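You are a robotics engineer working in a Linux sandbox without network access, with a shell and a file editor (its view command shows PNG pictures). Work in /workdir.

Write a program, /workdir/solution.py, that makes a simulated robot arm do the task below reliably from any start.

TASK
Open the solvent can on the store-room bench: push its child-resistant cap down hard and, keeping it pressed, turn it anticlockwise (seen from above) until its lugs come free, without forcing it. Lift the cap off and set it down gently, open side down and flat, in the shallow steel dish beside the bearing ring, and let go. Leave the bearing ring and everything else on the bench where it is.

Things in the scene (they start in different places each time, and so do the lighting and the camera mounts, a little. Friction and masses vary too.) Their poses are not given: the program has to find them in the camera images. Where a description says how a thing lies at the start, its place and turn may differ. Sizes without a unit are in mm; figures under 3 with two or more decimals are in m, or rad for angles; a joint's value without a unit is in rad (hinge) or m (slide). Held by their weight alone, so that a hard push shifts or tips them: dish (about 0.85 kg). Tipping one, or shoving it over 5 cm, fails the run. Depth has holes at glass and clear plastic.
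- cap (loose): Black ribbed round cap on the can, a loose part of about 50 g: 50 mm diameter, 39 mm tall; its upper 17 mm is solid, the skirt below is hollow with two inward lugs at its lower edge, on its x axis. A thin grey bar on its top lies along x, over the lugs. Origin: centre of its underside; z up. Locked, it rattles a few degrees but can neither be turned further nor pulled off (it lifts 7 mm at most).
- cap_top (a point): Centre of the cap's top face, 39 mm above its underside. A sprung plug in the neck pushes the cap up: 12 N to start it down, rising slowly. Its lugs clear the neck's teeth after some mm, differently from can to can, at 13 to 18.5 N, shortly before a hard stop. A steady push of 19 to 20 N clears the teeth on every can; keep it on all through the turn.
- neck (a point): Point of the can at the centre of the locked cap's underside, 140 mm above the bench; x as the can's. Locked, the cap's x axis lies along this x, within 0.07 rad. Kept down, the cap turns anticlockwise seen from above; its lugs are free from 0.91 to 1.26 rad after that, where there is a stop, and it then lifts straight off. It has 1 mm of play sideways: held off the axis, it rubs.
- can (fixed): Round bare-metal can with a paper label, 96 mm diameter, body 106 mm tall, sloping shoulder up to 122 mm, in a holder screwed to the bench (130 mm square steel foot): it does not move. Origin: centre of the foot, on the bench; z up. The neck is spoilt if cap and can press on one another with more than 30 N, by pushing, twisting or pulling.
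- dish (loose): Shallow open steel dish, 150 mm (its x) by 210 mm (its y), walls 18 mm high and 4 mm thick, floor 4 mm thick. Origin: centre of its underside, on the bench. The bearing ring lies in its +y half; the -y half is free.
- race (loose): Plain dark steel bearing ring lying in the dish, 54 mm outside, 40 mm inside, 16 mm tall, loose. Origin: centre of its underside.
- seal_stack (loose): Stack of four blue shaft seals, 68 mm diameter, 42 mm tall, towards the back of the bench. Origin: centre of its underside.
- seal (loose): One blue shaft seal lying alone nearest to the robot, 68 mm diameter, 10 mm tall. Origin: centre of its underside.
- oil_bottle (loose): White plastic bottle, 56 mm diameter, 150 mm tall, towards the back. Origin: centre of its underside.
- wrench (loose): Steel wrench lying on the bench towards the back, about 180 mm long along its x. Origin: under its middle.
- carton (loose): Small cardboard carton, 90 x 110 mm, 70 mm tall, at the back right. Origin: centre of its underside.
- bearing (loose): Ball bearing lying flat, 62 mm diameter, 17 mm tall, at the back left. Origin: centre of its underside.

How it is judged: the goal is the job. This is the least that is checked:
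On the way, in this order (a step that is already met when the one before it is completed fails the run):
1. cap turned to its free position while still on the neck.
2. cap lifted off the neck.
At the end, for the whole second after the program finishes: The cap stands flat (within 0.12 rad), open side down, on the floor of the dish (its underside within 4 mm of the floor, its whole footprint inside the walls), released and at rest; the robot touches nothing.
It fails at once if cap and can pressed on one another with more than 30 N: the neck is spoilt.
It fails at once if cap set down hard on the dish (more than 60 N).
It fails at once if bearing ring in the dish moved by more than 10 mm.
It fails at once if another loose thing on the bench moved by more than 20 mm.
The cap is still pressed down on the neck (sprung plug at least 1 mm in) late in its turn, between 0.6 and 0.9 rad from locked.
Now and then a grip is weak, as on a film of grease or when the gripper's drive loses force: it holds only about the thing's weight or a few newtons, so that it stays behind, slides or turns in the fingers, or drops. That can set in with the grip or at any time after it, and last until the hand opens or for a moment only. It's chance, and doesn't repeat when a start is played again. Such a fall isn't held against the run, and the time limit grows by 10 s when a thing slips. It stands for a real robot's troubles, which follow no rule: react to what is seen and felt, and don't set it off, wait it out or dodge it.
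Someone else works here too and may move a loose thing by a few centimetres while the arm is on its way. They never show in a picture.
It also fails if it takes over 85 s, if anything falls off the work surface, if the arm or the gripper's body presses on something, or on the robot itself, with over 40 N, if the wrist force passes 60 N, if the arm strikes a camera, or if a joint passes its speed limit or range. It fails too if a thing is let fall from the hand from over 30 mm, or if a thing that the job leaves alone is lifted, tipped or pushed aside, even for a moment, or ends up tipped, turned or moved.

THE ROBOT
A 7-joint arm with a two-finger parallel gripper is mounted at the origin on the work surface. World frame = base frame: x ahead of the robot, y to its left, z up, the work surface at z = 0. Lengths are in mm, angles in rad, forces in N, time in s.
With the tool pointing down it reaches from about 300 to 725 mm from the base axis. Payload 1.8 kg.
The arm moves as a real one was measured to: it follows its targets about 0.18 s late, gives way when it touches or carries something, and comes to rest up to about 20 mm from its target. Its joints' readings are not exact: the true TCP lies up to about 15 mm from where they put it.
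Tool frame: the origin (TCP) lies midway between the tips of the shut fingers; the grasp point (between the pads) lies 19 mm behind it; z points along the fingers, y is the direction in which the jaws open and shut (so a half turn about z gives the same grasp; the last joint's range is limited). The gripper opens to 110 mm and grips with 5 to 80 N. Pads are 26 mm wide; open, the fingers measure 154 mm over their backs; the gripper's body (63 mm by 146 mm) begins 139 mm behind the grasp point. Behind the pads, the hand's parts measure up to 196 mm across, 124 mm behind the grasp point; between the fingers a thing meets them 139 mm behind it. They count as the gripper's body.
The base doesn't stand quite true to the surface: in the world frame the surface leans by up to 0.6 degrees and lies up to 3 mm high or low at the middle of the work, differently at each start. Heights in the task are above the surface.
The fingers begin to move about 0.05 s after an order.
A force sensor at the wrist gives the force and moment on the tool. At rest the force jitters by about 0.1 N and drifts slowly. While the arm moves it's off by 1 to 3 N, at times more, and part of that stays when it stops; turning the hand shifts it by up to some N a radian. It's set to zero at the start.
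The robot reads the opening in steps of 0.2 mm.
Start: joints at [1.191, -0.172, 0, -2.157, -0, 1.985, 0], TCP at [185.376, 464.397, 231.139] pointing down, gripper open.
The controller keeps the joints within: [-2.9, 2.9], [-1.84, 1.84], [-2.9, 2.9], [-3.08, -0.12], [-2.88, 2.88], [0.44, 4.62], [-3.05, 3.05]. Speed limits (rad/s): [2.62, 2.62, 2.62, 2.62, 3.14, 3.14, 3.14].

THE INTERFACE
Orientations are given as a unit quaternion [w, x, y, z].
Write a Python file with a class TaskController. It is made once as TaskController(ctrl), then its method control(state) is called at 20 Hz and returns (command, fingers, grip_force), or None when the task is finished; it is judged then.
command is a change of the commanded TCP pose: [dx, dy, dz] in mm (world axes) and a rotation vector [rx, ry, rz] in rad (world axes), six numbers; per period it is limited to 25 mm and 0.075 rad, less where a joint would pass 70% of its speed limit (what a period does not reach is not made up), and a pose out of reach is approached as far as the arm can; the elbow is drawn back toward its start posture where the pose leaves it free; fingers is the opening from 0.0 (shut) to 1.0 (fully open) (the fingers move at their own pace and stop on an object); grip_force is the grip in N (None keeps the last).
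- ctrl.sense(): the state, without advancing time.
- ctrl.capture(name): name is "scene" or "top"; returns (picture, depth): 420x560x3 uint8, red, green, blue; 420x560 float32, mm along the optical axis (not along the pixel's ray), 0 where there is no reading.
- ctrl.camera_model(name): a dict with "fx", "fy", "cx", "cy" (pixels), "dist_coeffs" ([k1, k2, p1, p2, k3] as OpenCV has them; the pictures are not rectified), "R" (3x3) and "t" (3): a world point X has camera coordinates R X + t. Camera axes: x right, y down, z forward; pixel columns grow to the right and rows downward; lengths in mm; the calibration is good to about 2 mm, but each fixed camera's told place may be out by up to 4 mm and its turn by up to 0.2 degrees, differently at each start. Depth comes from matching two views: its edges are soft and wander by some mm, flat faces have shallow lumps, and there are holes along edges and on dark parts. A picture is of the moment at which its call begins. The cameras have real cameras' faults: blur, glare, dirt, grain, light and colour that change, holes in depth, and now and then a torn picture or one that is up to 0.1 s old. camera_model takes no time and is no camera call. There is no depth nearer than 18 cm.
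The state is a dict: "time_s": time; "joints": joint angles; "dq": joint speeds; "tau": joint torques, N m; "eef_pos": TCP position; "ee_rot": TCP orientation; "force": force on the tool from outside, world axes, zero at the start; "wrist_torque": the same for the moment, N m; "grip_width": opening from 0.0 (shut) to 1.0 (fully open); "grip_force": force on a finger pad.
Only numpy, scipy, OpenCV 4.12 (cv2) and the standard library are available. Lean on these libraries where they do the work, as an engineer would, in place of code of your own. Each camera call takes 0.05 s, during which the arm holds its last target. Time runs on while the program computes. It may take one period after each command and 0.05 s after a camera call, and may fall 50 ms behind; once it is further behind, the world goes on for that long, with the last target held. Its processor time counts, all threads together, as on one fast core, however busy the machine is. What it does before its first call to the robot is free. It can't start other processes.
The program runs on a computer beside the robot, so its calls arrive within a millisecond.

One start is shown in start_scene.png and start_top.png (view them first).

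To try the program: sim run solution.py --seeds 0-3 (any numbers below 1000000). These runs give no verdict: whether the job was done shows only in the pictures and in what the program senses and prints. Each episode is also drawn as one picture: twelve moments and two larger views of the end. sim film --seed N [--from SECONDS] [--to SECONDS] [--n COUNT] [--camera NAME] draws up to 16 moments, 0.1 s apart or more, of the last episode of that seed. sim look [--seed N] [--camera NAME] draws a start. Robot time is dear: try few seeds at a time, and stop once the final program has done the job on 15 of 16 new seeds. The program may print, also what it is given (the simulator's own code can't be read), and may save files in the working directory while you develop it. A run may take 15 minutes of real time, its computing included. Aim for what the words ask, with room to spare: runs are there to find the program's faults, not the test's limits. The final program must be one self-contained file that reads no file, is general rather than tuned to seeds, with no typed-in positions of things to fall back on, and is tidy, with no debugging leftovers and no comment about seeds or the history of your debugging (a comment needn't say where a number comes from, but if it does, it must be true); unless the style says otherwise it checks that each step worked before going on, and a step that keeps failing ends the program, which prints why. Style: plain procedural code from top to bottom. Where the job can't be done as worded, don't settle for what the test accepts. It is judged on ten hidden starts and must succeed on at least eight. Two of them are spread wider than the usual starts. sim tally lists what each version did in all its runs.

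View /workdir/start_scene.png

View /workdir/start_top.png

```bash
cd /workdir; ls -la; sim --help; sim run --help; sim look --help; sim film --help; nproc
```

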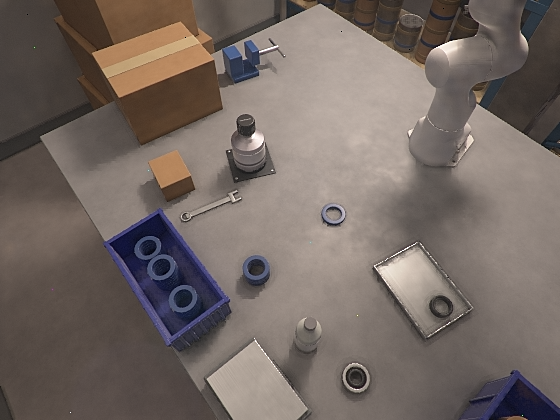

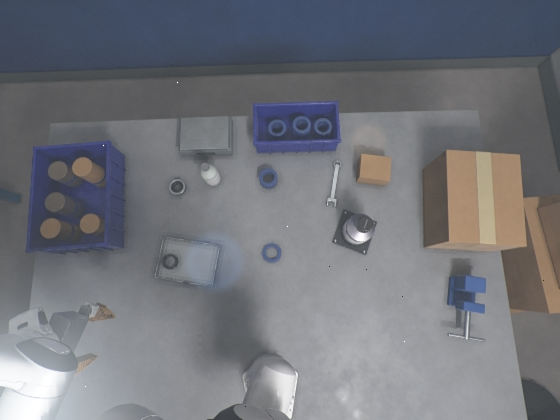

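```text
total 560
drwxr-xr-x  3 agent agent   4096 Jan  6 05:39 .
drwxr-xr-x 23 root  root    4096 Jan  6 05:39 ..
drwxr-xr-x  2 agent agent   4096 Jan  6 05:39 pics
-rw-r--r--  1 agent agent 303028 Jan  1  1970 start_scene.png
-rw-r--r--  1 agent agent 255694 Jan  1  1970 start_top.png
usage: sim [-h] {run,look,film,tally} ...

positional arguments:
  {run,look,film,tally}

options:
  -h, --help            show this help message and exit
usage: sim run [-h] [--seeds SEEDS] [--film] program

positional arguments:
  program

options:
  -h, --help     show this help message and exit
  --seeds SEEDS
  --film
usage: sim look [-h] [--seed SEED] [--camera CAMERA]

options:
  -h, --help       show this help message and exit
  --seed SEED
  --camera CAMERA
usage: sim film [-h] [--seed SEED] [--from START] [--to STOP] [--n N]
                [--camera CAMERA]

options:
  -h, --help       show this help message and exit
  --seed SEED
  --from START
  --to STOP
  --n N
  --camera CAMERA
4
```

```bash
cd /workdir; mkdir -p data; cat > grab.py <<'E'
import numpy as np, pickle, os, time
class TaskController:
    def __init__(s, ctrl): s.c=ctrl
    def control(s, st):
        d={'st':st}
        for n in ('scene','top'):
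            d[n]=[s.c.capture(n) for _ in range(5)]
            d[n+'_m']=s.c.camera_model(n)
        key=int(abs(d['top_m']['t'][0])*1000)
        pickle.dump(d,open(f'data/g_{key}.pkl','wb'))
        print(key); print(st)
        for n in ('scene','top'): print(d[n+'_m'])
        return None
E
time sim run grab.py --seeds 0-7; ls data pics; python3 -c "import matplotlib, scipy; print(scipy.__version__)"
```

```text
seed 0: ran (1.8 s)
  peaks (forces smoothed over 0.04 s; joint_speed as a share of its limit): {'wrist_N': 0.08, 'joint_speed': 0.0}
  printed:
    47016
    {'time_s': 0.0, 'joints': array([ 1.19099194e+00, -1.69371880e-01,  1.51661769e-05, -2.15744369e+00,
           -1.52402847e-07,  1.98525872e+00,  1.48622516e-05]), 'dq': array([-9.92193216e-04,  3.35829989e-04, -4.22761655e-04,  2.59756122e-04,
            5.41447939e-04,  1.06260984e-03,  8.69116475e-05]), 'tau': array([-8.89712162e-02, -2.76861736e+01, -2.47764405e-01,  2.53688385e+01,
            7.55459814e-01,  2.68375224e+00,  1.89180888e-02]), 'eef_pos': array([185.19951069, 463.96231258, 229.63566298]), 'ee_rot': array([ 7.90091346e-04,  8.27869541e-01,  5.60918929e-01, -1.16366863e-03]), 'force': array([0., 0., 0.]), 'wrist_torque': array([-0.00312758, -0.00202303, -0.00470438]), 'grip_force': 0.0, 'grip_width': 1.0}
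    {'fx': 378.0991666666667, 'fy': 377.6208333333334, 'cx': 283.57166666666666, 'cy': 209.75083333333333, 'dist_coeffs': array([-0.0562 ,  0.06441,  0.0006 ,  0.00081, -0.02084]), 'R': array([[-0.76041031,  0.64936736,  0.00990863],
           [ 0.54987186,  0.65186931, -0.52221389],
           [-0.34556778, -0.39164835, -0.85275699]]), 't': array([ 442.33397781, -207.72931312, 1213.36278715])}
    {'fx': 343.6125, 'fy': 343.0525, 'cx': 283.945, 'cy': 212.02875, 'dist_coeffs': array([-5.397e-02,  6.045e-02, -7.000e-05,  4.300e-04, -1.970e-02]), 'R': array([[-0.02349248, -0.99969471, -0.00765453],
           [-0.97619099,  0.02459031, -0.21551442],
           [ 0.21563685,  0.00240932, -0.97647066]]), 't': array([ -47.01696938,  573.06611443, 1146.5033079 ])}
seed 1: ran (1.8 s)
  peaks (forces smoothed over 0.04 s; joint_speed as a share of its limit): {'wrist_N': 0.04, 'joint_speed': 0.0}
  printed:
    24741
    {'time_s': 0.0, 'joints': array([ 1.19100175e+00, -1.69366256e-01,  1.68439922e-06, -2.15745260e+00,
            2.56089832e-06,  1.98528759e+00, -4.20002148e-06]), 'dq': array([-0.00090103,  0.00044503,  0.00118174,  0.00116772,  0.00085421,
            0.00058988,  0.00046639]), 'tau': array([-2.35221824e-01, -2.73994955e+01, -4.08811005e-01,  2.54609791e+01,
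            7.76479707e-01,  2.72246533e+00,  1.81338816e-02]), 'eef_pos': array([185.20229274, 463.96729679, 229.6311651 ]), 'ee_rot': array([ 7.84090041e-04,  8.27865486e-01,  5.60924931e-01, -1.15907770e-03]), 'force': array([0., 0., 0.]), 'wrist_torque': array([ 0.00464233, -0.01062143,  0.00314246]), 'grip_force': 0.0, 'grip_width': 1.0}
    {'fx': 378.0991666666667, 'fy': 377.6208333333334, 'cx': 283.57166666666666, 'cy': 209.75083333333333, 'dist_coeffs': array([-0.0562 ,  0.06441,  0.0006 ,  0.00081, -0.02084]), 'R': array([[-0.72740696,  0.68613257,  0.01006027],
           [ 0.57837618,  0.62092608, -0.52908581],
           [-0.3692697 , -0.37904208, -0.84850869]]), 't': array([ 419.86378976, -234.60731078, 1185.62831433])}
    {'fx': 343.6125, 'fy': 343.0525, 'cx': 283.945, 'cy': 212.02875, 'dist_coeffs': array([-5.397e-02,  6.045e-02, -7.000e-05,  4.300e-04, -1.970e-02]), 'R': array([[-0.03952111, -0.99919023, -0.00754798],
           [-0.97576558,  0.0402194 , -0.21509053],
           [ 0.21521993, -0.00113555, -0.97656494]]), 't': array([ -24.74112717,  572.75873952, 1168.99287404])}
seed 2: ran (1.8 s)
  peaks (forces smoothed over 0.04 s; joint_speed as a share of its limit): {'wrist_N': 0.05, 'joint_speed': 0.0}
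  printed:
    2254
    {'time_s': 0.0, 'joints': array([ 1.19101463e+00, -1.69361247e-01,  7.80347554e-06, -2.15744474e+00,
           -7.99480431e-06,  1.98529341e+00,  2.26437918e-06]), 'dq': array([ 4.61516109e-04,  8.39173385e-04,  3.01233574e-04, -5.97810115e-04,
            1.62758781e-04,  3.78310992e-04,  4.95596676e-05]), 'tau': array([-5.28447522e-02, -2.77421787e+01, -2.35711599e-01,  2.53552267e+01,
            7.65293747e-01,  2.67945511e+00, -1.38618363e-02]), 'eef_pos': array([185.19820337, 463.974182  , 229.63287367]), 'ee_rot': array([ 7.86098057e-04,  8.27860804e-01,  5.60931852e-01, -1.15248326e-03]), 'force': array([0., 0., 0.]), 'wrist_torque': array([ 0.00116915,  0.00609955, -0.00332204]), 'grip_force': 0.0, 'grip_width': 1.0}
    {'fx': 378.0991666666667, 'fy': 377.6208333333334, 'cx': 283.57166666666666, 'cy': 209.75083333333333, 'dist_coeffs': array([-0.0562 ,  0.06441,  0.0006 ,  0.00081, -0.02084]), 'R': array([[-0.75221625,  0.65883225, -0.0105251 ],
           [ 0.55975061,  0.63050024, -0.53772549],
           [-0.34763481, -0.41037728, -0.84305428]]), 't': array([ 462.28467341, -215.13407493, 1207.90251412])}
    {'fx': 343.6125, 'fy': 343.0525, 'cx': 283.945, 'cy': 212.02875, 'dist_coeffs': array([-5.397e-02,  6.045e-02, -7.000e-05,  4.300e-04, -1.970e-02]), 'R': array([[-0.10055393, -0.99492362, -0.00398822],
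           [-0.97036316,  0.09895542, -0.22046124],
           [ 0.21973675, -0.01829822, -0.97538758]]), 't': array([  -2.25473499,  576.90521273, 1166.34465218])}
seed 3: ran (1.8 s)
  peaks (forces smoothed over 0.04 s; joint_speed as a share of its limit): {'wrist_N': 0.04, 'joint_speed': 0.0}
  printed:
    44603
    {'time_s': 0.0, 'joints': array([ 1.19100531e+00, -1.69362435e-01, -2.85110369e-05, -2.15744456e+00,
            1.54197396e-05,  1.98527895e+00,  5.36542627e-06]), 'dq': array([ 4.12022576e-06,  3.01857521e-04, -5.17591455e-04, -8.72149958e-04,
            3.00776665e-05, -6.15991389e-04,  6.61269109e-05]), 'tau': array([ 2.27096819e-01, -2.77068572e+01,  7.05740398e-02,  2.53322284e+01,
            7.80310959e-01,  2.69865842e+00,  2.41579487e-02]), 'eef_pos': array([185.21059239, 463.96402691, 229.63229449]), 'ee_rot': array([ 7.78344804e-04,  8.27876970e-01,  5.60907976e-01, -1.16564102e-03]), 'force': array([0., 0., 0.]), 'wrist_torque': array([-0.00308967, -0.0042952 , -0.00656811]), 'grip_force': 0.0, 'grip_width': 1.0}
    {'fx': 378.0991666666667, 'fy': 377.6208333333334, 'cx': 283.57166666666666, 'cy': 209.75083333333333, 'dist_coeffs': array([-0.0562 ,  0.06441,  0.0006 ,  0.00081, -0.02084]), 'R': array([[-0.7458118 ,  0.66608003, -0.01010662],
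           [ 0.57092942,  0.63130735, -0.52487201],
           [-0.34322638, -0.39722591, -0.85112116]]), 't': array([ 455.40355342, -223.96882934, 1199.55996874])}
    {'fx': 343.6125, 'fy': 343.0525, 'cx': 283.945, 'cy': 212.02875, 'dist_coeffs': array([-5.397e-02,  6.045e-02, -7.000e-05,  4.300e-04, -1.970e-02]), 'R': array([[ 0.02302099, -0.99968823, -0.00966808],
           [-0.97975089, -0.02063583, -0.19915409],
           [ 0.19889249,  0.01405703, -0.97992049]]), 't': array([ -44.60368195,  550.40226415, 1176.79608141])}
seed 4: ran (1.8 s)
  peaks (forces smoothed over 0.04 s; joint_speed as a share of its limit): {'wrist_N': 0.05, 'joint_speed': 0.0}
  printed:
    90727
    {'time_s': 0.0, 'joints': array([ 1.19100405e+00, -1.69365383e-01,  5.21952319e-06, -2.15743658e+00,
            4.60285227e-06,  1.98528181e+00, -1.53250965e-05]), 'dq': array([-0.00021165, -0.00040681, -0.00038629, -0.00024068,  0.00035549,
           -0.00038484, -0.00012565]), 'tau': array([-1.56177162e-01, -2.74455586e+01, -3.64897098e-01,  2.54321540e+01,
            7.47802756e-01,  2.75340411e+00, -2.16897534e-02]), 'eef_pos': array([185.20089299, 463.97298683, 229.63778047]), 'ee_rot': array([ 7.80931714e-04,  8.27860979e-01,  5.60931594e-01, -1.15555682e-03]), 'force': array([0., 0., 0.]), 'wrist_torque': array([ 0.01219971, -0.00876234,  0.0131011 ]), 'grip_force': 0.0, 'grip_width': 1.0}
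    {'fx': 378.0991666666667, 'fy': 377.6208333333334, 'cx': 283.57166666666666, 'cy': 209.75083333333333, 'dist_coeffs': array([-0.0562 ,  0.06441,  0.0006 ,  0.00081, -0.02084]), 'R': array([[-7.23549236e-01,  6.90272297e-01, -8.11726371e-04],
           [ 5.75817869e-01,  6.02927794e-01, -5.52188244e-01],
           [-3.80670835e-01, -4.00002788e-01, -8.33719068e-01]]), 't': array([ 407.89641981, -221.60651007, 1230.9827852 ])}
    {'fx': 343.6125, 'fy': 343.0525, 'cx': 283.945, 'cy': 212.02875, 'dist_coeffs': array([-5.397e-02,  6.045e-02, -7.000e-05,  4.300e-04, -1.970e-02]), 'R': array([[ 0.08628981, -0.99625477,  0.00552212],
           [-0.97207161, -0.08540684, -0.21859198],
           [ 0.21824493,  0.01349436, -0.97580072]]), 't': array([ -90.7276784 ,  568.45179376, 1175.08440323])}
seed 5: ran (1.8 s)
  peaks (forces smoothed over 0.04 s; joint_speed as a share of its limit): {'wrist_N': 0.07, 'joint_speed': 0.0}
  printed:
    695
    {'time_s': 0.0, 'joints': array([ 1.19100593e+00, -1.69371309e-01,  2.64313673e-06, -2.15746132e+00,
            6.52014681e-06,  1.98526881e+00, -1.81880199e-05]), 'dq': array([-3.60515116e-04, -1.05244527e-03,  5.02316385e-06, -6.36552072e-04,
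           -5.41215274e-05, -6.59612573e-04, -2.71771297e-04]), 'tau': array([ -0.09419963, -27.79778872,  -0.27846696,  25.30772177,
             0.74080915,   2.66949415,   0.03149023]), 'eef_pos': array([185.19526875, 463.9595899 , 229.62794299]), 'ee_rot': array([ 7.88947593e-04,  8.27860561e-01,  5.60932172e-01, -1.16934247e-03]), 'force': array([0., 0., 0.]), 'wrist_torque': array([-0.00103102,  0.0027597 ,  0.00442383]), 'grip_force': 0.0, 'grip_width': 1.0}
    {'fx': 378.0991666666667, 'fy': 377.6208333333334, 'cx': 283.57166666666666, 'cy': 209.75083333333333, 'dist_coeffs': array([-0.0562 ,  0.06441,  0.0006 ,  0.00081, -0.02084]), 'R': array([[-0.77955825,  0.62604813,  0.01877956],
           [ 0.5267603 ,  0.67155573, -0.52109163],
           [-0.33883996, -0.39632895, -0.85329411]]), 't': array([ 472.93750297, -195.28857595, 1191.43901833])}
    {'fx': 343.6125, 'fy': 343.0525, 'cx': 283.945, 'cy': 212.02875, 'dist_coeffs': array([-5.397e-02,  6.045e-02, -7.000e-05,  4.300e-04, -1.970e-02]), 'R': array([[-0.10303149, -0.99461149, -0.01151093],
           [-0.97195644,  0.10313057, -0.21134038],
           [ 0.2113887 , -0.01058659, -0.97734474]]), 't': array([6.95636342e-01, 5.65983177e+02, 1.15991872e+03])}
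seed 6: ran (1.8 s)
  peaks (forces smoothed over 0.04 s; joint_speed as a share of its limit): {'wrist_N': 0.05, 'joint_speed': 0.0}
  printed:
    68499
    {'time_s': 0.0, 'joints': array([ 1.19099135e+00, -1.69377504e-01,  2.29322239e-06, -2.15745008e+00,
           -1.09904931e-05,  1.98529160e+00, -1.78821578e-06]), 'dq': array([ 3.01564523e-05, -3.53380809e-04, -2.21805404e-04,  6.57814458e-05,
            1.04456058e-04, -5.07955097e-04,  2.09068625e-04]), 'tau': array([-1.94685735e-01, -2.74764162e+01, -4.11932298e-01,  2.54138441e+01,
            7.23779828e-01,  2.72062797e+00, -2.94152657e-03]), 'eef_pos': array([185.21176637, 463.96743588, 229.63832153]), 'ee_rot': array([ 7.84272866e-04,  8.27867386e-01,  5.60922149e-01, -1.14821531e-03]), 'force': array([0., 0., 0.]), 'wrist_torque': array([0.00536719, 0.00195318, 0.00248934]), 'grip_force': 0.0, 'grip_width': 1.0}
    {'fx': 378.0991666666667, 'fy': 377.6208333333334, 'cx': 283.57166666666666, 'cy': 209.75083333333333, 'dist_coeffs': array([-0.0562 ,  0.06441,  0.0006 ,  0.00081, -0.02084]), 'R': array([[-0.74245449,  0.66986152,  0.00684688],
           [ 0.56836002,  0.63529741, -0.52284232],
           [-0.35458176, -0.38429514, -0.85240191]]), 't': array([ 431.20978446, -225.4634143 , 1210.16073368])}
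    {'fx': 343.6125, 'fy': 343.0525, 'cx': 283.945, 'cy': 212.02875, 'dist_coeffs': array([-5.397e-02,  6.045e-02, -7.000e-05,  4.300e-04, -1.970e-02]), 'R': array([[ 1.17879488e-02, -9.99930091e-01,  9.25636945e-04],
           [-9.81263667e-01, -1.17459175e-02, -1.92311334e-01],
           [ 1.92308763e-01,  1.35866227e-03, -9.81333528e-01]]), 't': array([ -68.49988838,  576.7195851 , 1169.75555644])}
seed 7: ran (1.8 s)
  peaks (forces smoothed over 0.04 s; joint_speed as a share of its limit): {'wrist_N': 0.07, 'joint_speed': 0.0}
  printed:
    94815
    {'time_s': 0.0, 'joints': array([ 1.19099468e+00, -1.69359620e-01, -2.51655802e-06, -2.15746439e+00,
            4.75493436e-06,  1.98527209e+00, -2.20880459e-06]), 'dq': array([ 1.68430443e-05,  2.28657357e-04,  3.19820668e-04, -3.48296592e-04,
           -8.37185016e-06,  7.75974764e-04, -1.16127600e-04]), 'tau': array([ 7.39204918e-02, -2.78268515e+01, -1.79533247e-01,  2.53745584e+01,
            7.51580500e-01,  2.63775686e+00,  2.12323619e-02]), 'eef_pos': array([185.20271657, 463.95512654, 229.62094074]), 'ee_rot': array([ 7.92477311e-04,  8.27869418e-01,  5.60919086e-01, -1.17388835e-03]), 'force': array([0., 0., 0.]), 'wrist_torque': array([-0.00655158,  0.0043875 ,  0.01188601]), 'grip_force': 0.0, 'grip_width': 1.0}
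    {'fx': 378.0991666666667, 'fy': 377.6208333333334, 'cx': 283.57166666666666, 'cy': 209.75083333333333, 'dist_coeffs': array([-0.0562 ,  0.06441,  0.0006 ,  0.00081, -0.02084]), 'R': array([[-0.75405155,  0.65672048, -0.01115657],
           [ 0.56262909,  0.63706438, -0.52687521],
           [-0.33890228, -0.40356808, -0.84986943]]), 't': array([ 459.96572109, -210.44548415, 1165.88397553])}
    {'fx': 343.6125, 'fy': 343.0525, 'cx': 283.945, 'cy': 212.02875, 'dist_coeffs': array([-5.397e-02,  6.045e-02, -7.000e-05,  4.300e-04, -1.970e-02]), 'R': array([[ 1.04789149e-01, -9.94494366e-01, -4.35444303e-04],
           [-9.67316029e-01, -1.01823703e-01, -2.32231853e-01],
           [ 2.30908931e-01,  2.47565905e-02, -9.72660360e-01]]), 't': array([ -94.81510365,  560.65201643, 1147.46689312])}
8 run
data:
g_2254.pkl
g_24741.pkl
g_44603.pkl
g_47016.pkl
g_68499.pkl
g_695.pkl
g_90727.pkl
g_94815.pkl

pics:

real	0m18.786s
user	0m0.022s
sys	0m0.018s
Traceback (most recent call last):
  File "<string>", line 1, in <module>
    import matplotlib, scipy; print(scipy.__version__)
    ^^^^^^^^^^^^^^^^^^^^^^^^
ModuleNotFoundError: No module named 'matplotlib'
```

```bash
cd /workdir; i=0; for k in 47016 24741 2254 44603 90727 695 68499 94815; do mv data/g_$k.pkl data/s$i.pkl; i=$((i+1)); done
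cat > viz.py <<'E'
import numpy as np, cv2, pickle
def K(m): return np.array([[m['fx'],0,m['cx']],[0,m['fy'],m['cy']],[0,0,1]])
def rays(m):
    u,v=np.meshgrid(np.arange(560.),np.arange(420.))
    p=cv2.undistortPoints(np.stack([u,v],-1).reshape(-1,1,2),K(m),m['dist_coeffs']).reshape(420,560,2)
    return np.dstack([p,np.ones((420,560))])
def cloud(m,d): return (rays(m)*d[...,None]-m['t'])@m['R']
def proj(m,P): return cv2.projectPoints(np.asarray(P,float).reshape(-1,1,3),cv2.Rodrigues(m['R'])[0],m['t'],K(m),m['dist_coeffs'])[0].reshape(-1,2)
def hmap(m,d,lo,hi):
    z=cloud(m,d)[...,2]; im=cv2.applyColorMap(np.clip((z-lo)/(hi-lo)*255,0,255).astype(np.uint8),cv2.COLORMAP_TURBO); im[d==0]=0; return im
E
cat > v1.py <<'E'
from viz import *
d=pickle.load(open('data/s0.pkl','rb'))
rows=[]
for n in ('scene','top'):
    im,dp=d[n][0]; m=d[n+'_m']; print(-m['R'].T@m['t'])
    rows.append(np.hstack([im[...,::-1],hmap(m,dp,-10,200),hmap(m,dp,-10,25)]))
cv2.imwrite('a.png',np.vstack(rows))
rows=[]
for s in range(8):
    d=pickle.load(open(f'data/s{s}.pkl','rb')); rows.append(d['top'][0][0][80:380,60:500,::-1])
cv2.imwrite('b.png',np.vstack([np.hstack(rows[:4]),np.hstack(rows[4:])]))
E
python3 v1.py
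```

View /workdir/a.png

View /workdir/b.png

```text
[869.8789114  323.3866473  921.84153982]
[ 311.08907137  -63.85677809 1242.67095545]
```

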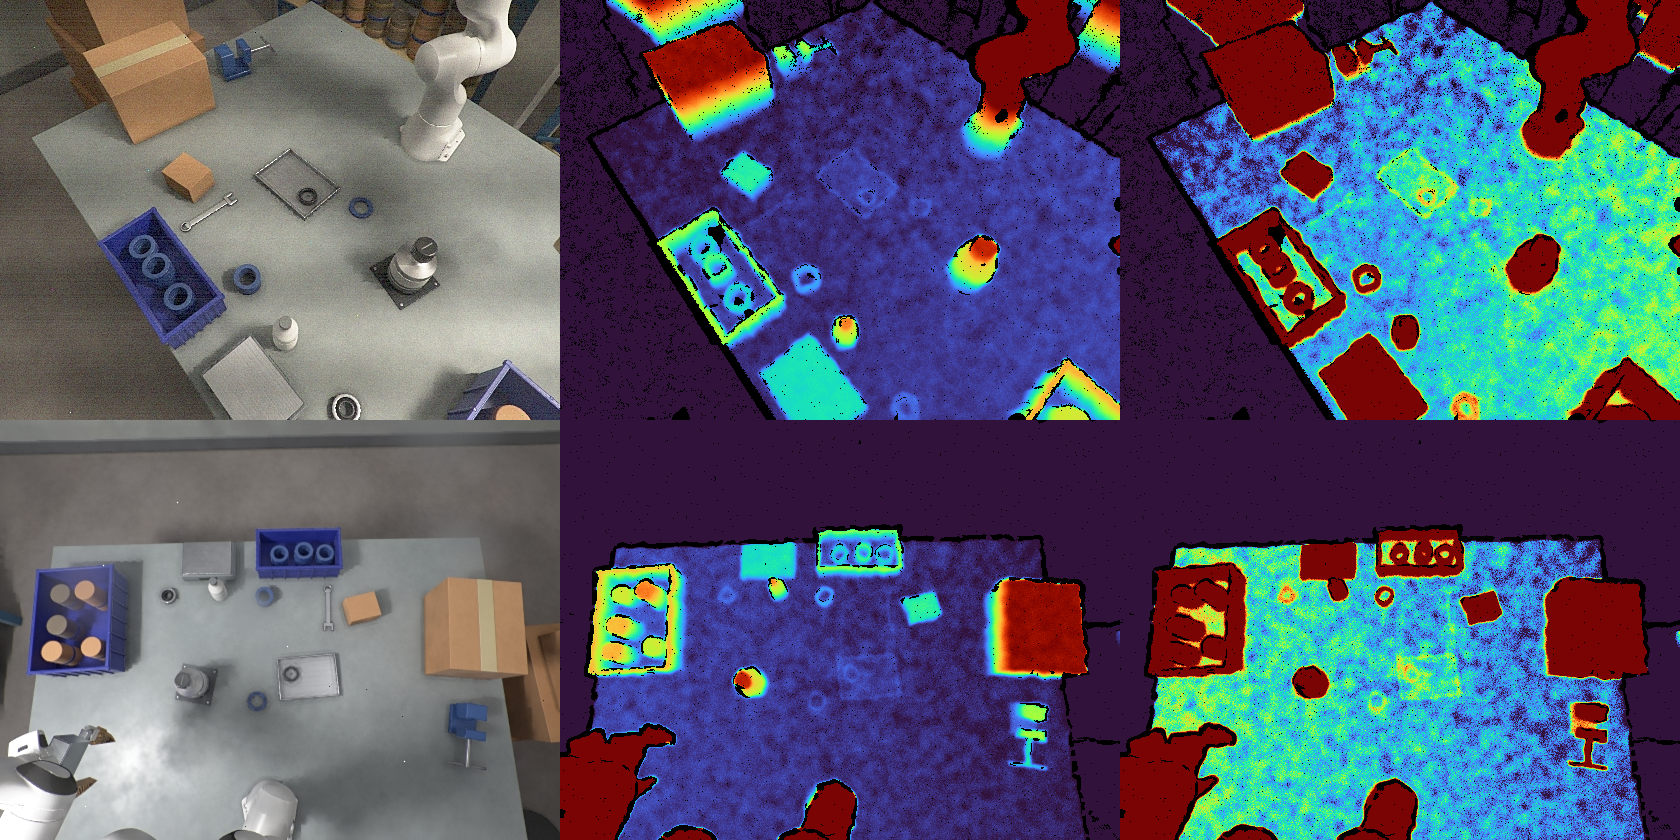

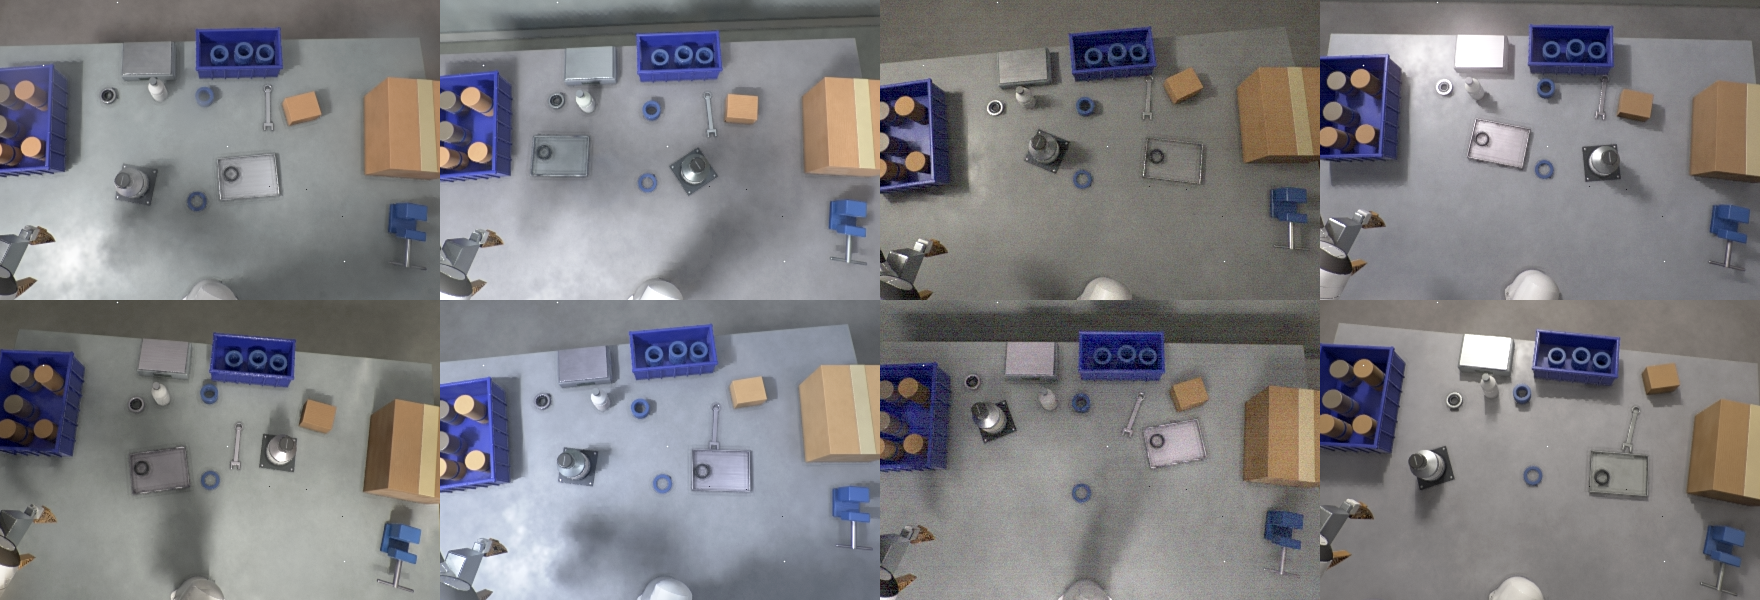

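```bash
cd /workdir; cat > v2.py <<'E'
from viz import *
rows=[];rows2=[]
for s in range(8):
    d=pickle.load(open(f'data/s{s}.pkl','rb'))
    P=cloud(d['top_m'],d['top'][0][1]).reshape(-1,3)
    k=(P[:,0]>300)&(P[:,0]<720)&(abs(P[:,1])<400)&(P[:,2]>168)&(P[:,2]<200)
    c=np.median(P[k],0); r=[];r2=[]
    for n in ('scene','top'):
        m=d[n+'_m']; u=proj(m,c-[0,0,40])[0].astype(int)
        im=np.mean([a for a,b in d[n]],0).astype(np.uint8)[...,::-1]; dp=d[n][0][1]
        D=np.array([b for a,b in d[n]]); ok=(D>0).all(0)
        Q=cloud(m,dp).reshape(-1,3); k=(np.linalg.norm(Q[:,:2]-c[:2],axis=1)<45)&(Q[:,2]>c[2]-8)
        kk=(Q[:,0]>250)&(Q[:,0]<720)&(abs(Q[:,1])<450)&(abs(Q[:,2])<15)
        A=np.c_[Q[kk,:2]-c[:2],np.ones(kk.sum())]; pl=np.linalg.lstsq(A,Q[kk,2],rcond=None)[0]
        print(s,n,Q[k].mean(0).round(1),np.median(Q[k,2]).round(1),k.sum(),'plane',pl.round(4),'res',(A@pl-Q[kk,2]).std().round(2),'temporal',np.median(D.std(0)[ok]).round(2))
        for I in (im,hmap(m,dp,90,195)):
            r.append(cv2.resize(I[u[1]-30:u[1]+30,u[0]-30:u[0]+30],None,fx=4,fy=4,interpolation=cv2.INTER_CUBIC if I is im else 0))
        X,Y=np.meshgrid(np.arange(760,260,-2.),np.arange(480,-480,-2.),indexing='ij')
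        uv=proj(m,np.dstack([X,Y,X*0+16])).reshape(*X.shape,2).astype(np.float32)
        r2.append(cv2.remap(im,uv,None,cv2.INTER_CUBIC))
    rows.append(np.hstack(r)); rows2.append(np.hstack(r2))
cv2.imwrite('a.png',np.hstack([np.vstack(rows[:4]),np.vstack(rows[4:])]))
cv2.imwrite('b.png',np.hstack([np.vstack(rows2[:4]),np.vstack(rows2[4:])]))
E
python3 v2.py
```

View /workdir/a.png

View /workdir/b.png

```text
0 scene [396.8 254.9 179. ] 179.4 317 plane [-0.0057  0.0057  1.9552] res 3.38 temporal 2.37
0 top [402.7 255.8 179.8] 180.5 151 plane [-7.0000e-04  6.3000e-03  1.5354e+00] res 3.86 temporal 2.99
1 scene [ 445.5 -151.   177.3] 177.0 77 plane [-0.0052  0.004  -1.3351] res 3.61 temporal 2.31
1 top [ 434.1 -148.6  184.2] 184.8 124 plane [-6.3000e-03  3.3000e-03  7.8149e+00] res 3.26 temporal 2.9
2 scene [535.7 160.1 177.2] 177.6 293 plane [0.0035 0.0082 0.4125] res 3.24 temporal 2.48
2 top [537.3 154.7 177.9] 178.3 121 plane [0.0049 0.0048 0.8946] res 3.91 temporal 3.13
3 scene [ 456.6 -236.   176.7] 176.6 101 plane [ 1.3500e-02  1.3000e-03 -3.5345e+00] res 3.45 temporal 2.43
3 top [ 449.5 -241.   182.4] 183.0 155 plane [9.6000e-03 9.0000e-04 7.8045e+00] res 3.14 temporal 2.91
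4 scene [ 538.  -235.9  185.3] 185.9 211 plane [-6.9000e-03 -1.0000e-03  9.3708e+00] res 2.57 temporal 2.4
4 top [ 524.7 -241.6  186. ] 186.1 145 plane [-6.1000e-03 -2.1000e-03  7.4501e+00] res 3.56 temporal 3.12
5 scene [485.1 267.4 177.7] 178.2 401 plane [-0.0028  0.0054  0.8189] res 3.22 temporal 2.41
5 top [478.8 264.6 177.1] 177.4 132 plane [7.0000e-04 7.4000e-03 1.3715e+00] res 3.72 temporal 3.03
6 scene [634.4 351.3 183.2] 183.6 509 plane [-3.4000e-03  7.0000e-04  5.6996e+00] res 2.89 temporal 2.39
6 top [620.4 342.4 182.8] 183.9 141 plane [-5.3000e-03 -2.1000e-03  8.4045e+00] res 2.85 temporal 2.7
7 scene [410.3 357.5 178.3] 178.5 368 plane [ 0.0027  0.0075 -0.5157] res 3.42 temporal 2.32
7 top [407.7 353.1 180.4] 181.0 132 plane [0.0072 0.0054 4.3331] res 3.7 temporal 3.0
```

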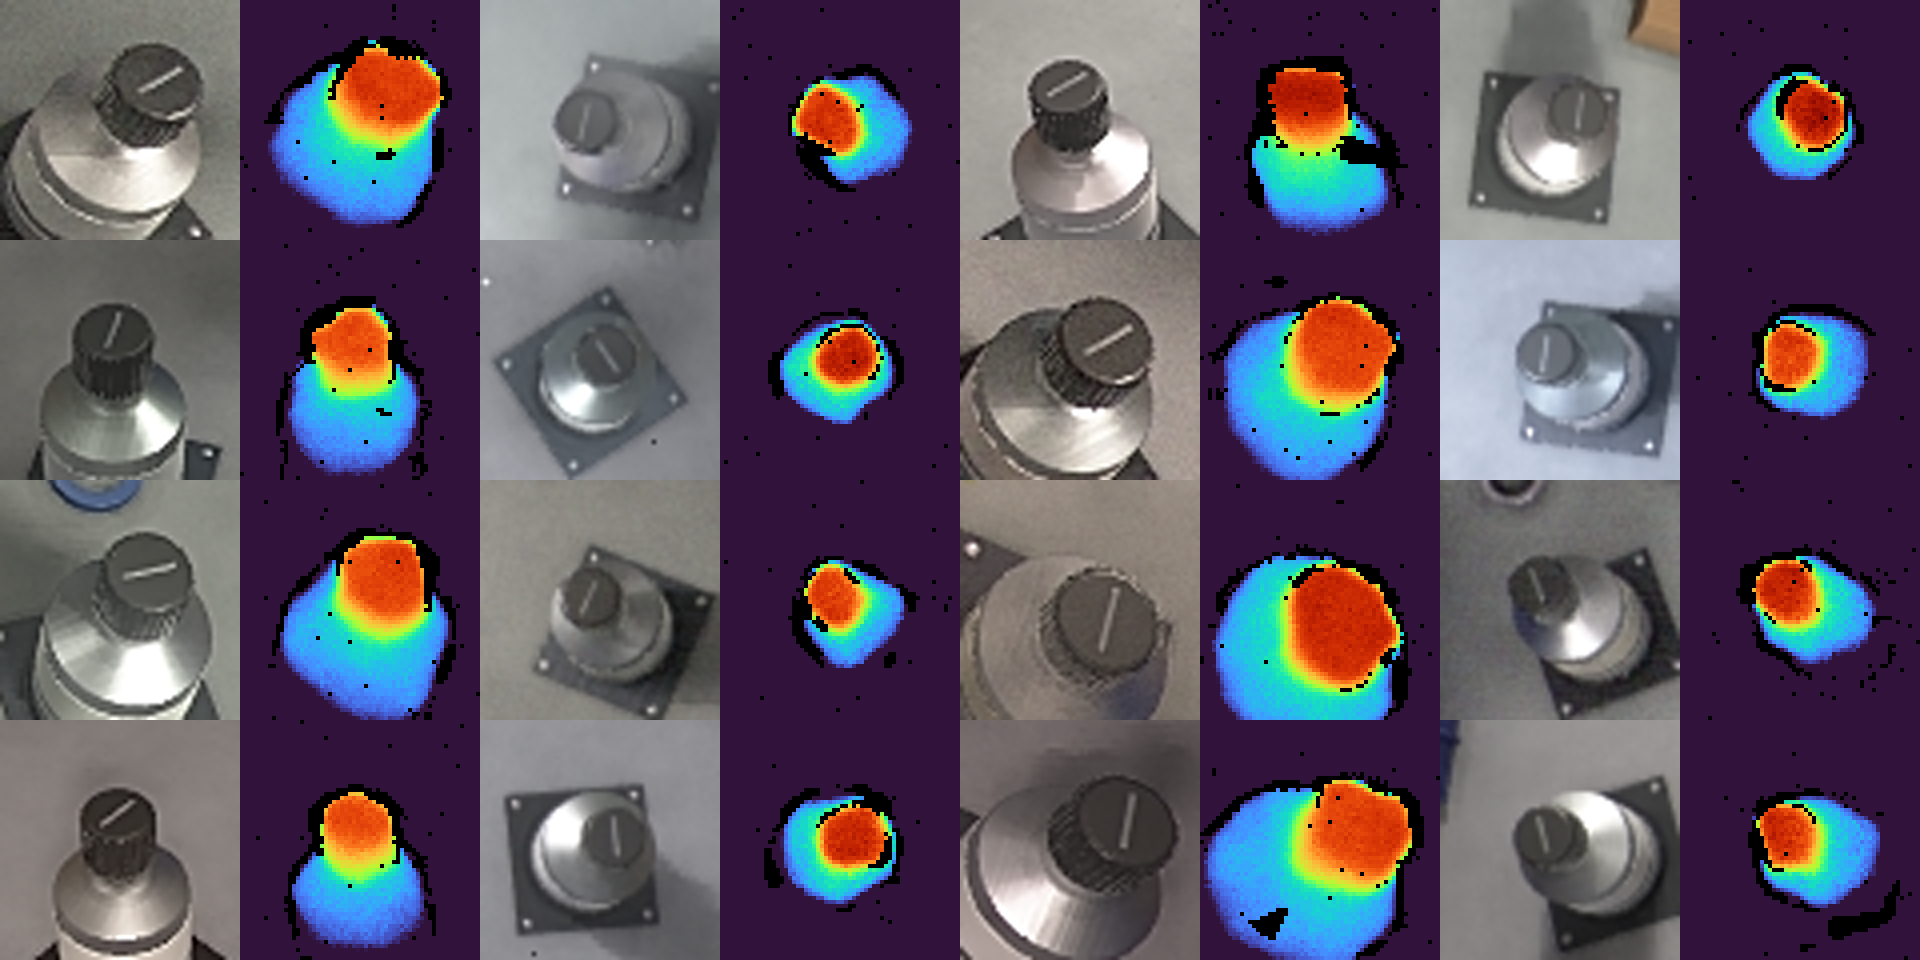

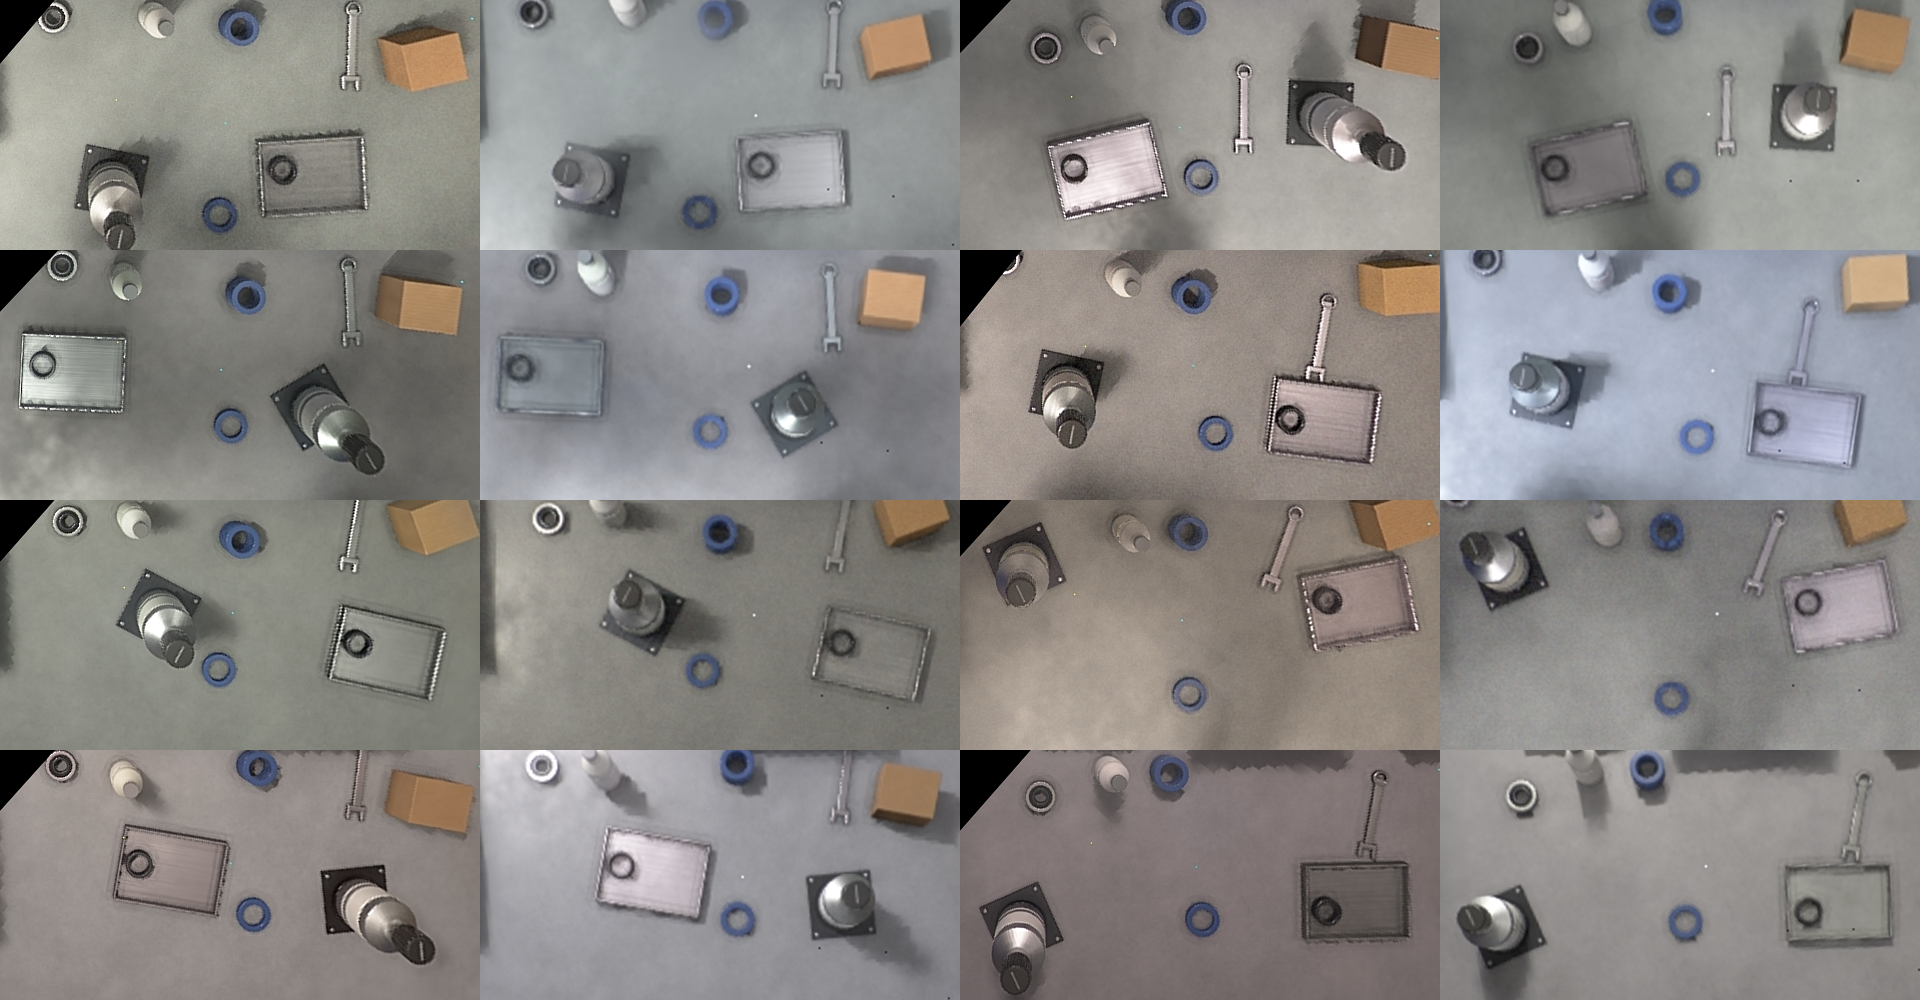

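```bash
cd /workdir; cat > p_head.py <<'E'
"""Open the solvent can's push-and-turn cap and stand the cap in the steel dish.

The cameras find the cap and the dish to a few millimetres. The arm knows its own
place less well than that, so the cap's height and axis are then found by touch.
Units: mm, rad, N, N m, s.
"""
from types import SimpleNamespace

import cv2
import numpy as np
from scipy import ndimage
from scipy.spatial.transform import Rotation

cv2.setNumThreads(1)

CAP_RADIUS = 25.0
CAP_HEIGHT = 39.0
CAP_TOP_ON_CAN = 179.0
DISH_HALF = np.array([75.0, 105.0])
DISH_FLOOR = 4.0
DISH_WALL = 18.0
RING_RADIUS = 27.0

UP = np.array([0.0, 0.0, 1.0])
CELL = 2.5                                  # of the bench maps, which cover the arm's reach
MAP_X = np.arange(170.0, 830.0, CELL)
MAP_Y = np.arange(-600.0, 600.0, CELL)
MAP_XY = np.stack(np.meshgrid(MAP_X, MAP_Y, indexing="ij"), axis=-1)


class StepFailed(Exception):
    """A step kept failing; the message says why."""

E
cat > p_vis.py <<'E'

# ---------------------------------------------------------------- seeing

def wrap(angle, period=2 * np.pi):
    return (angle + period / 2) % period - period / 2


def heading(angle):
    return np.array([np.cos(angle), np.sin(angle)])


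def load_camera(ctrl, name):
    model = ctrl.camera_model(name)
    matrix = np.array([[model["fx"], 0, model["cx"]], [0, model["fy"], model["cy"]], [0, 0, 1]])
    dist = np.asarray(model["dist_coeffs"], float)
    u, v = np.meshgrid(np.arange(560.0), np.arange(420.0))
    return SimpleNamespace(
        name=name, matrix=matrix, R=np.asarray(model["R"]), t=np.asarray(model["t"]),
        rays=np.dstack([u, v, np.ones_like(u)]) @ np.linalg.inv(matrix).T,
        undistort=cv2.initUndistortRectifyMap(matrix, dist, None, matrix, (560, 420), cv2.CV_32FC1),
        bench=None)


def fit_bench(points):
    """Plane z = a x + b y + c through the bench, as one camera's depth has it."""
    x, y, z = points.T
    points = points[(x > MAP_X[0]) & (x < MAP_X[-1]) & (abs(y) < MAP_Y[-1]) & (abs(z) < 30)]
    basis = np.c_[points[:, :2], np.ones(len(points))]
    keep = np.ones(len(points), bool)
    for tolerance in (12, 8, 6, 6):
        plane = np.linalg.lstsq(basis[keep], points[keep, 2], rcond=None)[0]
        keep = abs(basis @ plane - points[:, 2]) < tolerance
    return plane


def take_view(ctrl, camera, shots):
    """The median of a few shots: picture, and each pixel's xy and height over the bench."""
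    pictures, depths = zip(*(ctrl.capture(camera.name) for _ in range(shots)))
    picture = np.sort(pictures, axis=0)[shots // 2].astype(np.float32)
    depth = cv2.remap(np.sort(depths, axis=0)[shots // 2], *camera.undistort, cv2.INTER_NEAREST)
    depth[depth == 0] = np.nan
    points = (camera.rays * depth[..., None] - camera.t) @ camera.R
    if camera.bench is None:
        camera.bench = fit_bench(points[::3, ::3].reshape(-1, 3))
    picture = cv2.remap(picture, *camera.undistort, cv2.INTER_CUBIC, borderMode=cv2.BORDER_REPLICATE)
    height = points[..., 2] - points[..., :2] @ camera.bench[:2] - camera.bench[2]
    return SimpleNamespace(camera=camera, picture=picture, xy=points[..., :2],
                           shade=np.log(np.maximum(picture.mean(axis=2), 0) + 10),
                           height=height.astype(np.float32))


def look(robot, shots=3):
    return [take_view(robot.ctrl, camera, shots) for camera in robot.cameras]


def sample(view, image, xy, z):
    """An image's values where it shows the world points (xy, z), for a 2-D array of xy."""
    camera = view.camera
    points = np.dstack([xy, np.broadcast_to(z, xy.shape[:2])])
    pixels = (points @ camera.R.T + camera.t) @ camera.matrix.T
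    pixels = (pixels[..., :2] / pixels[..., 2:]).astype(np.float32)
    return cv2.remap(image, pixels, None, cv2.INTER_LINEAR, borderMode=cv2.BORDER_REPLICATE)


def square_grid(half, step=1.0):
    ticks = np.arange(-round(half / step), round(half / step) + 1) * step
    return np.stack(np.meshgrid(ticks, ticks, indexing="ij"), axis=-1)


def find_bar(view, near, z):
    """Match the cap's dark top with its grey bar: (match, centre xy, bar's angle)."""
    patch = sample(view, view.shade, near + square_grid(40), z)
    grid = square_grid(22)
    disc = (np.linalg.norm(grid, axis=2) <= 22).astype(np.float32)
    mean = cv2.matchTemplate(patch - patch.mean(), disc, cv2.TM_CCORR)
    power = cv2.matchTemplate((patch - patch.mean()) ** 2, disc, cv2.TM_CCORR)
    spread = np.sqrt(np.maximum(power - mean ** 2 / disc.sum(), 0) + 0.02 ** 2 * disc.sum())
    best = (-1.0, near, 0.0)
    for angle in np.arange(0, np.pi, 0.04):
        bar = (abs(grid @ heading(angle)) < 17) & (abs(grid @ heading(angle + np.pi / 2)) < 2)
        template = cv2.GaussianBlur(bar.astype(np.float32), None, 1.6)
        template = disc * (template - (template * disc).sum() / disc.sum())
        match = cv2.matchTemplate(patch, template / np.linalg.norm(template), cv2.TM_CCORR) / spread
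        peak = np.unravel_index(match.argmax(), match.shape)
        if match[peak] > best[0]:
            best = (float(match[peak]), near + np.array(peak) - len(match) // 2, angle)
    return best


def find_cap_top(views, near, z):
    """The centre and bar angle of a cap's top at height z, or None if no view shows the bar."""
    found = [bar for bar in (find_bar(view, near, z) for view in views) if bar[0] > 0.55]
    if not found:
        return None
    matches, centres, angles = map(np.array, zip(*found))
    weights = (matches - 0.5) ** 2
    return SimpleNamespace(xy=centres.mean(axis=0), z=z,
                           angle=np.angle(weights @ np.exp(2j * angles)) / 2)


def find_can(views):
    """Rough xy of the can: a cap-sized patch at the cap's height with a shoulder around it."""
    centres = []
    for view in views:
        reach = np.linalg.norm(view.xy, axis=2)
        level = (abs(view.height - CAP_TOP_ON_CAN) < 14) & (reach > 250) & (reach < 820)
        labels, count = ndimage.label(ndimage.binary_closing(level, iterations=2))
        for label in range(1, count + 1):
            top = view.xy[(labels == label) & level]
            if len(top) < 25:
                continue
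            centre = top.mean(axis=0)
            radius = np.linalg.norm(view.xy - centre, axis=2)
            shoulder = view.height[(radius > 32) & (radius < 45)]
            around = view.height[(radius > 70) & (radius < 90)]
            if (top.std(axis=0).max() < 22 and len(shoulder) > 10 and len(around) > 10
                    and 85 < np.median(shoulder) < 150 and np.median(around) < 40):
                centres.append(centre)
    return centres


def find_cap_on_can(views):
    for near in find_can(views):
        cap = find_cap_top(views, near, CAP_TOP_ON_CAN)
        if cap is not None:
            return cap
    return None


def low_edges(view):
    """Edge strength on the bench map (a structure tensor), and where tall things hide the bench."""
    shade = cv2.GaussianBlur(sample(view, view.shade, MAP_XY, 0.7 * DISH_WALL), None, 0.7)
    tall = ndimage.binary_dilation(view.height > 35, iterations=4).astype(np.float32)
    shown = (sample(view, tall, MAP_XY, 0.7 * DISH_WALL) < 0.5).astype(np.float32)
    gx, gy = np.gradient(shade)
    tensor = cv2.GaussianBlur(np.dstack([gx * gx - gy * gy, 2 * gx * gy, gx * gx + gy * gy]), None, 1.3)
    floor = 4 * np.median(tensor[..., 2]) + 1e-4
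    return tensor[..., :2] * (shown / (tensor[..., 2] + floor))[..., None], shown


def find_dish(views):
    """Match the dish's rim, then the ring inside it. The dish's y axis points to the ring."""
    tensors, shown = zip(*(low_edges(view) for view in views))
    edges = sum(tensors) / np.maximum(sum(shown), 1)[..., None]
    half_x, half_y = np.round((DISH_HALF - 2) / CELL).astype(int)
    middle = MAP_XY.mean(axis=(0, 1))
    grid = square_grid(620, 2 * CELL).astype(np.float32)
    best = (0.0, None, None)
    for angle in np.arange(0, np.pi, 0.05):
        axes = np.array([heading(angle), heading(angle + np.pi / 2)])
        cells = ((middle + grid @ axes - MAP_XY[0, 0]) / CELL).astype(np.float32)
        across = (edges @ heading(2 * angle)).astype(np.float32)
        across = cv2.remap(across, cells[..., 1], cells[..., 0], cv2.INTER_LINEAR)
        long_side, short_side = cv2.blur(across, (half_y, 1)), cv2.blur(-across, (1, half_x))
        sides = [ndimage.shift(long_side, (sign * half_x / 2, 0), order=1) for sign in (1, -1)]
        sides += [ndimage.shift(short_side, (0, sign * half_y / 2), order=1) for sign in (1, -1)]
        score = np.sqrt(np.maximum(sides, 0)).mean(axis=0) ** 2
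        peak = np.unravel_index(score.argmax(), score.shape)
        if score[peak] > best[0]:
            best = (score[peak], middle + grid[peak] @ axes, axes)
    score, centre, axes = best
    if score < 0.3:
        return None

    local = square_grid(105, CELL)
    patch = sum(sample(view, view.shade, centre + local @ axes, 15.0) for view in views) / len(views)
    radius = np.linalg.norm(square_grid(35, CELL), axis=2)
    steel, floor = abs(radius - 23.5) < 4, (radius < 12) | (abs(radius - 33) < 2)
    darkness = cv2.filter2D(patch, -1, floor / floor.sum() - steel / steel.sum())
    darkness[(abs(local) > DISH_HALF - RING_RADIUS).any(axis=2)] = 0
    ring = local[np.unravel_index(darkness.argmax(), darkness.shape)]
    if darkness.max() < 0.1:
        return None
    return SimpleNamespace(xy=centre, axes=axes if ring[1] > 0 else -axes, ring=centre + ring @ axes,
                           score=score, dark=darkness.max())

E
cat > t1.py <<'E'
import pickle,time,sys,glob
exec(open('p_head.py').read()+open('p_vis.py').read())
class C:
    def __init__(s,d): s.d=d; s.i=0
    def camera_model(s,n): return s.d[n+'_m']
    def capture(s,n): s.i+=1; return s.d[n][s.i%len(s.d[n])]
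np.set_printoptions(precision=2,suppress=True)
for s in range(8):
    c=C(pickle.load(open(f'data/s{s}.pkl','rb')))
    r=SimpleNamespace(ctrl=c,cameras=[load_camera(c,n) for n in('scene','top')])
    t=time.time(); v=look(r); t1=time.time(); cs=find_can(v); cap=find_cap_on_can(v); t2=time.time(); d=find_dish(v); t3=time.time()
    print(s,cs,[find_bar(w,cs[0],179.) for w in v]); print('   ',d.xy,d.axes[1],d.axes@(d.ring-d.xy),d.score,d.dark,np.array([t1-t,t2-t1,t3-t2]))
    for w in v: w.height[np.linalg.norm(w.xy-d.xy,axis=2)<140]=100
    import re
    src=open('p_vis.py').read().replace('if score < 0.3:\n        return None','return score,centre'); g=dict(globals()); exec(src,g); print('    second',g['find_dish'](v))
E
OMP_NUM_THREADS=1 python3 t1.py
```

```text
0 [array([397.32, 255.78]), array([403.25, 255.51])] [(0.7220171689987183, array([388.32, 254.78]), np.float64(2.92)), (0.7164673805236816, array([404.32, 258.78]), np.float64(2.92))]
    [ 410.62 -140.83] [-0.05  1.  ] [17.5 57.5] 0.69817746 0.43174317 [0.09 0.21 0.37]
    second (np.float32(0.3661185), array([361.31, 260.92]))
1 [array([ 433.17, -149.1 ])] [(0.7838524580001831, array([ 441.17, -153.1 ]), np.float64(0.52)), (0.8606635928153992, array([ 436.17, -149.1 ]), np.float64(0.52))]
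    [517.88 338.25] [0.04 1.  ] [12.5 57.5] 0.6748524 0.46845457 [0.1  0.19 0.37]
    second (np.float32(0.36224785), array([ 453.26, -175.76]))
2 [array([536.83, 159.86]), array([537.4 , 154.56])] [(0.7585448622703552, array([532.83, 158.86]), np.float64(2.64)), (0.6286487579345703, array([539.83, 155.86]), np.float64(2.64))]
    [ 451.25 -298.52] [0.24 0.97] [ 7.5 70. ] 0.70430607 0.5755993 [0.1  0.22 0.39]
    second (np.float32(0.418825), array([520.34, 131.64]))
3 [array([ 449.8 , -240.28])] [(0.834166407585144, array([ 454.8 , -238.28]), np.float64(0.08)), (0.859721839427948, array([ 449.8 , -243.28]), np.float64(0.12))]
    [515.59 138.09] [0.19 0.98] [ 2.5 62.5] 0.72280437 0.5321104 [0.1  0.22 0.36]
    second (np.float32(0.37464744), array([ 457.31, -273.66]))
4 [array([ 524.68, -242.28])] [(0.754233717918396, array([ 529.68, -249.28]), np.float64(0.0)), (0.7855857610702515, array([ 528.68, -247.28]), np.float64(3.04))]
    [428.65 192.43] [-0.25  0.97] [10. 60.] 0.6686944 0.76990163 [0.09 0.21 0.36]
    second (np.float32(0.45439014), array([ 528.75, -211.25]))
5 [array([485.37, 267.81]), array([479.67, 265.87])] [(0.6969966888427734, array([480.37, 265.81]), np.float64(2.96)), (0.6144306063652039, array([481.37, 267.81]), np.float64(2.96))]
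    [ 413.26 -246.64] [0.14 0.99] [-2.5 70. ] 0.779769 0.727969 [0.1  0.2  0.37]
    second (np.float32(0.36797085), array([477.78, 232.01]))
6 [array([634.41, 352.39]), array([619.79, 342.9 ])] [(0.6112803220748901, array([631.41, 353.39]), np.float64(0.44)), (0.8152245879173279, array([625.41, 351.39]), np.float64(0.4))]
    [ 551.53 -311.96] [-0.2   0.98] [17.5 55. ] 0.6228358 0.54121894 [0.1  0.2  0.35]
    second (np.float32(0.41030592), array([612.9 , 383.58]))
7 [array([411.25, 356.77]), array([407.59, 350.99])] [(0.78005051612854, array([405.25, 357.77]), np.float64(0.44)), (0.8004823327064514, array([405.25, 354.77]), np.float64(0.44))]
    [ 458.75 -311.25] [0. 1.] [-22.5  57.5] 0.81554633 0.4804569 [0.1  0.19 0.35]
    second (np.float32(0.41880703), array([381.57, 343.56]))
```

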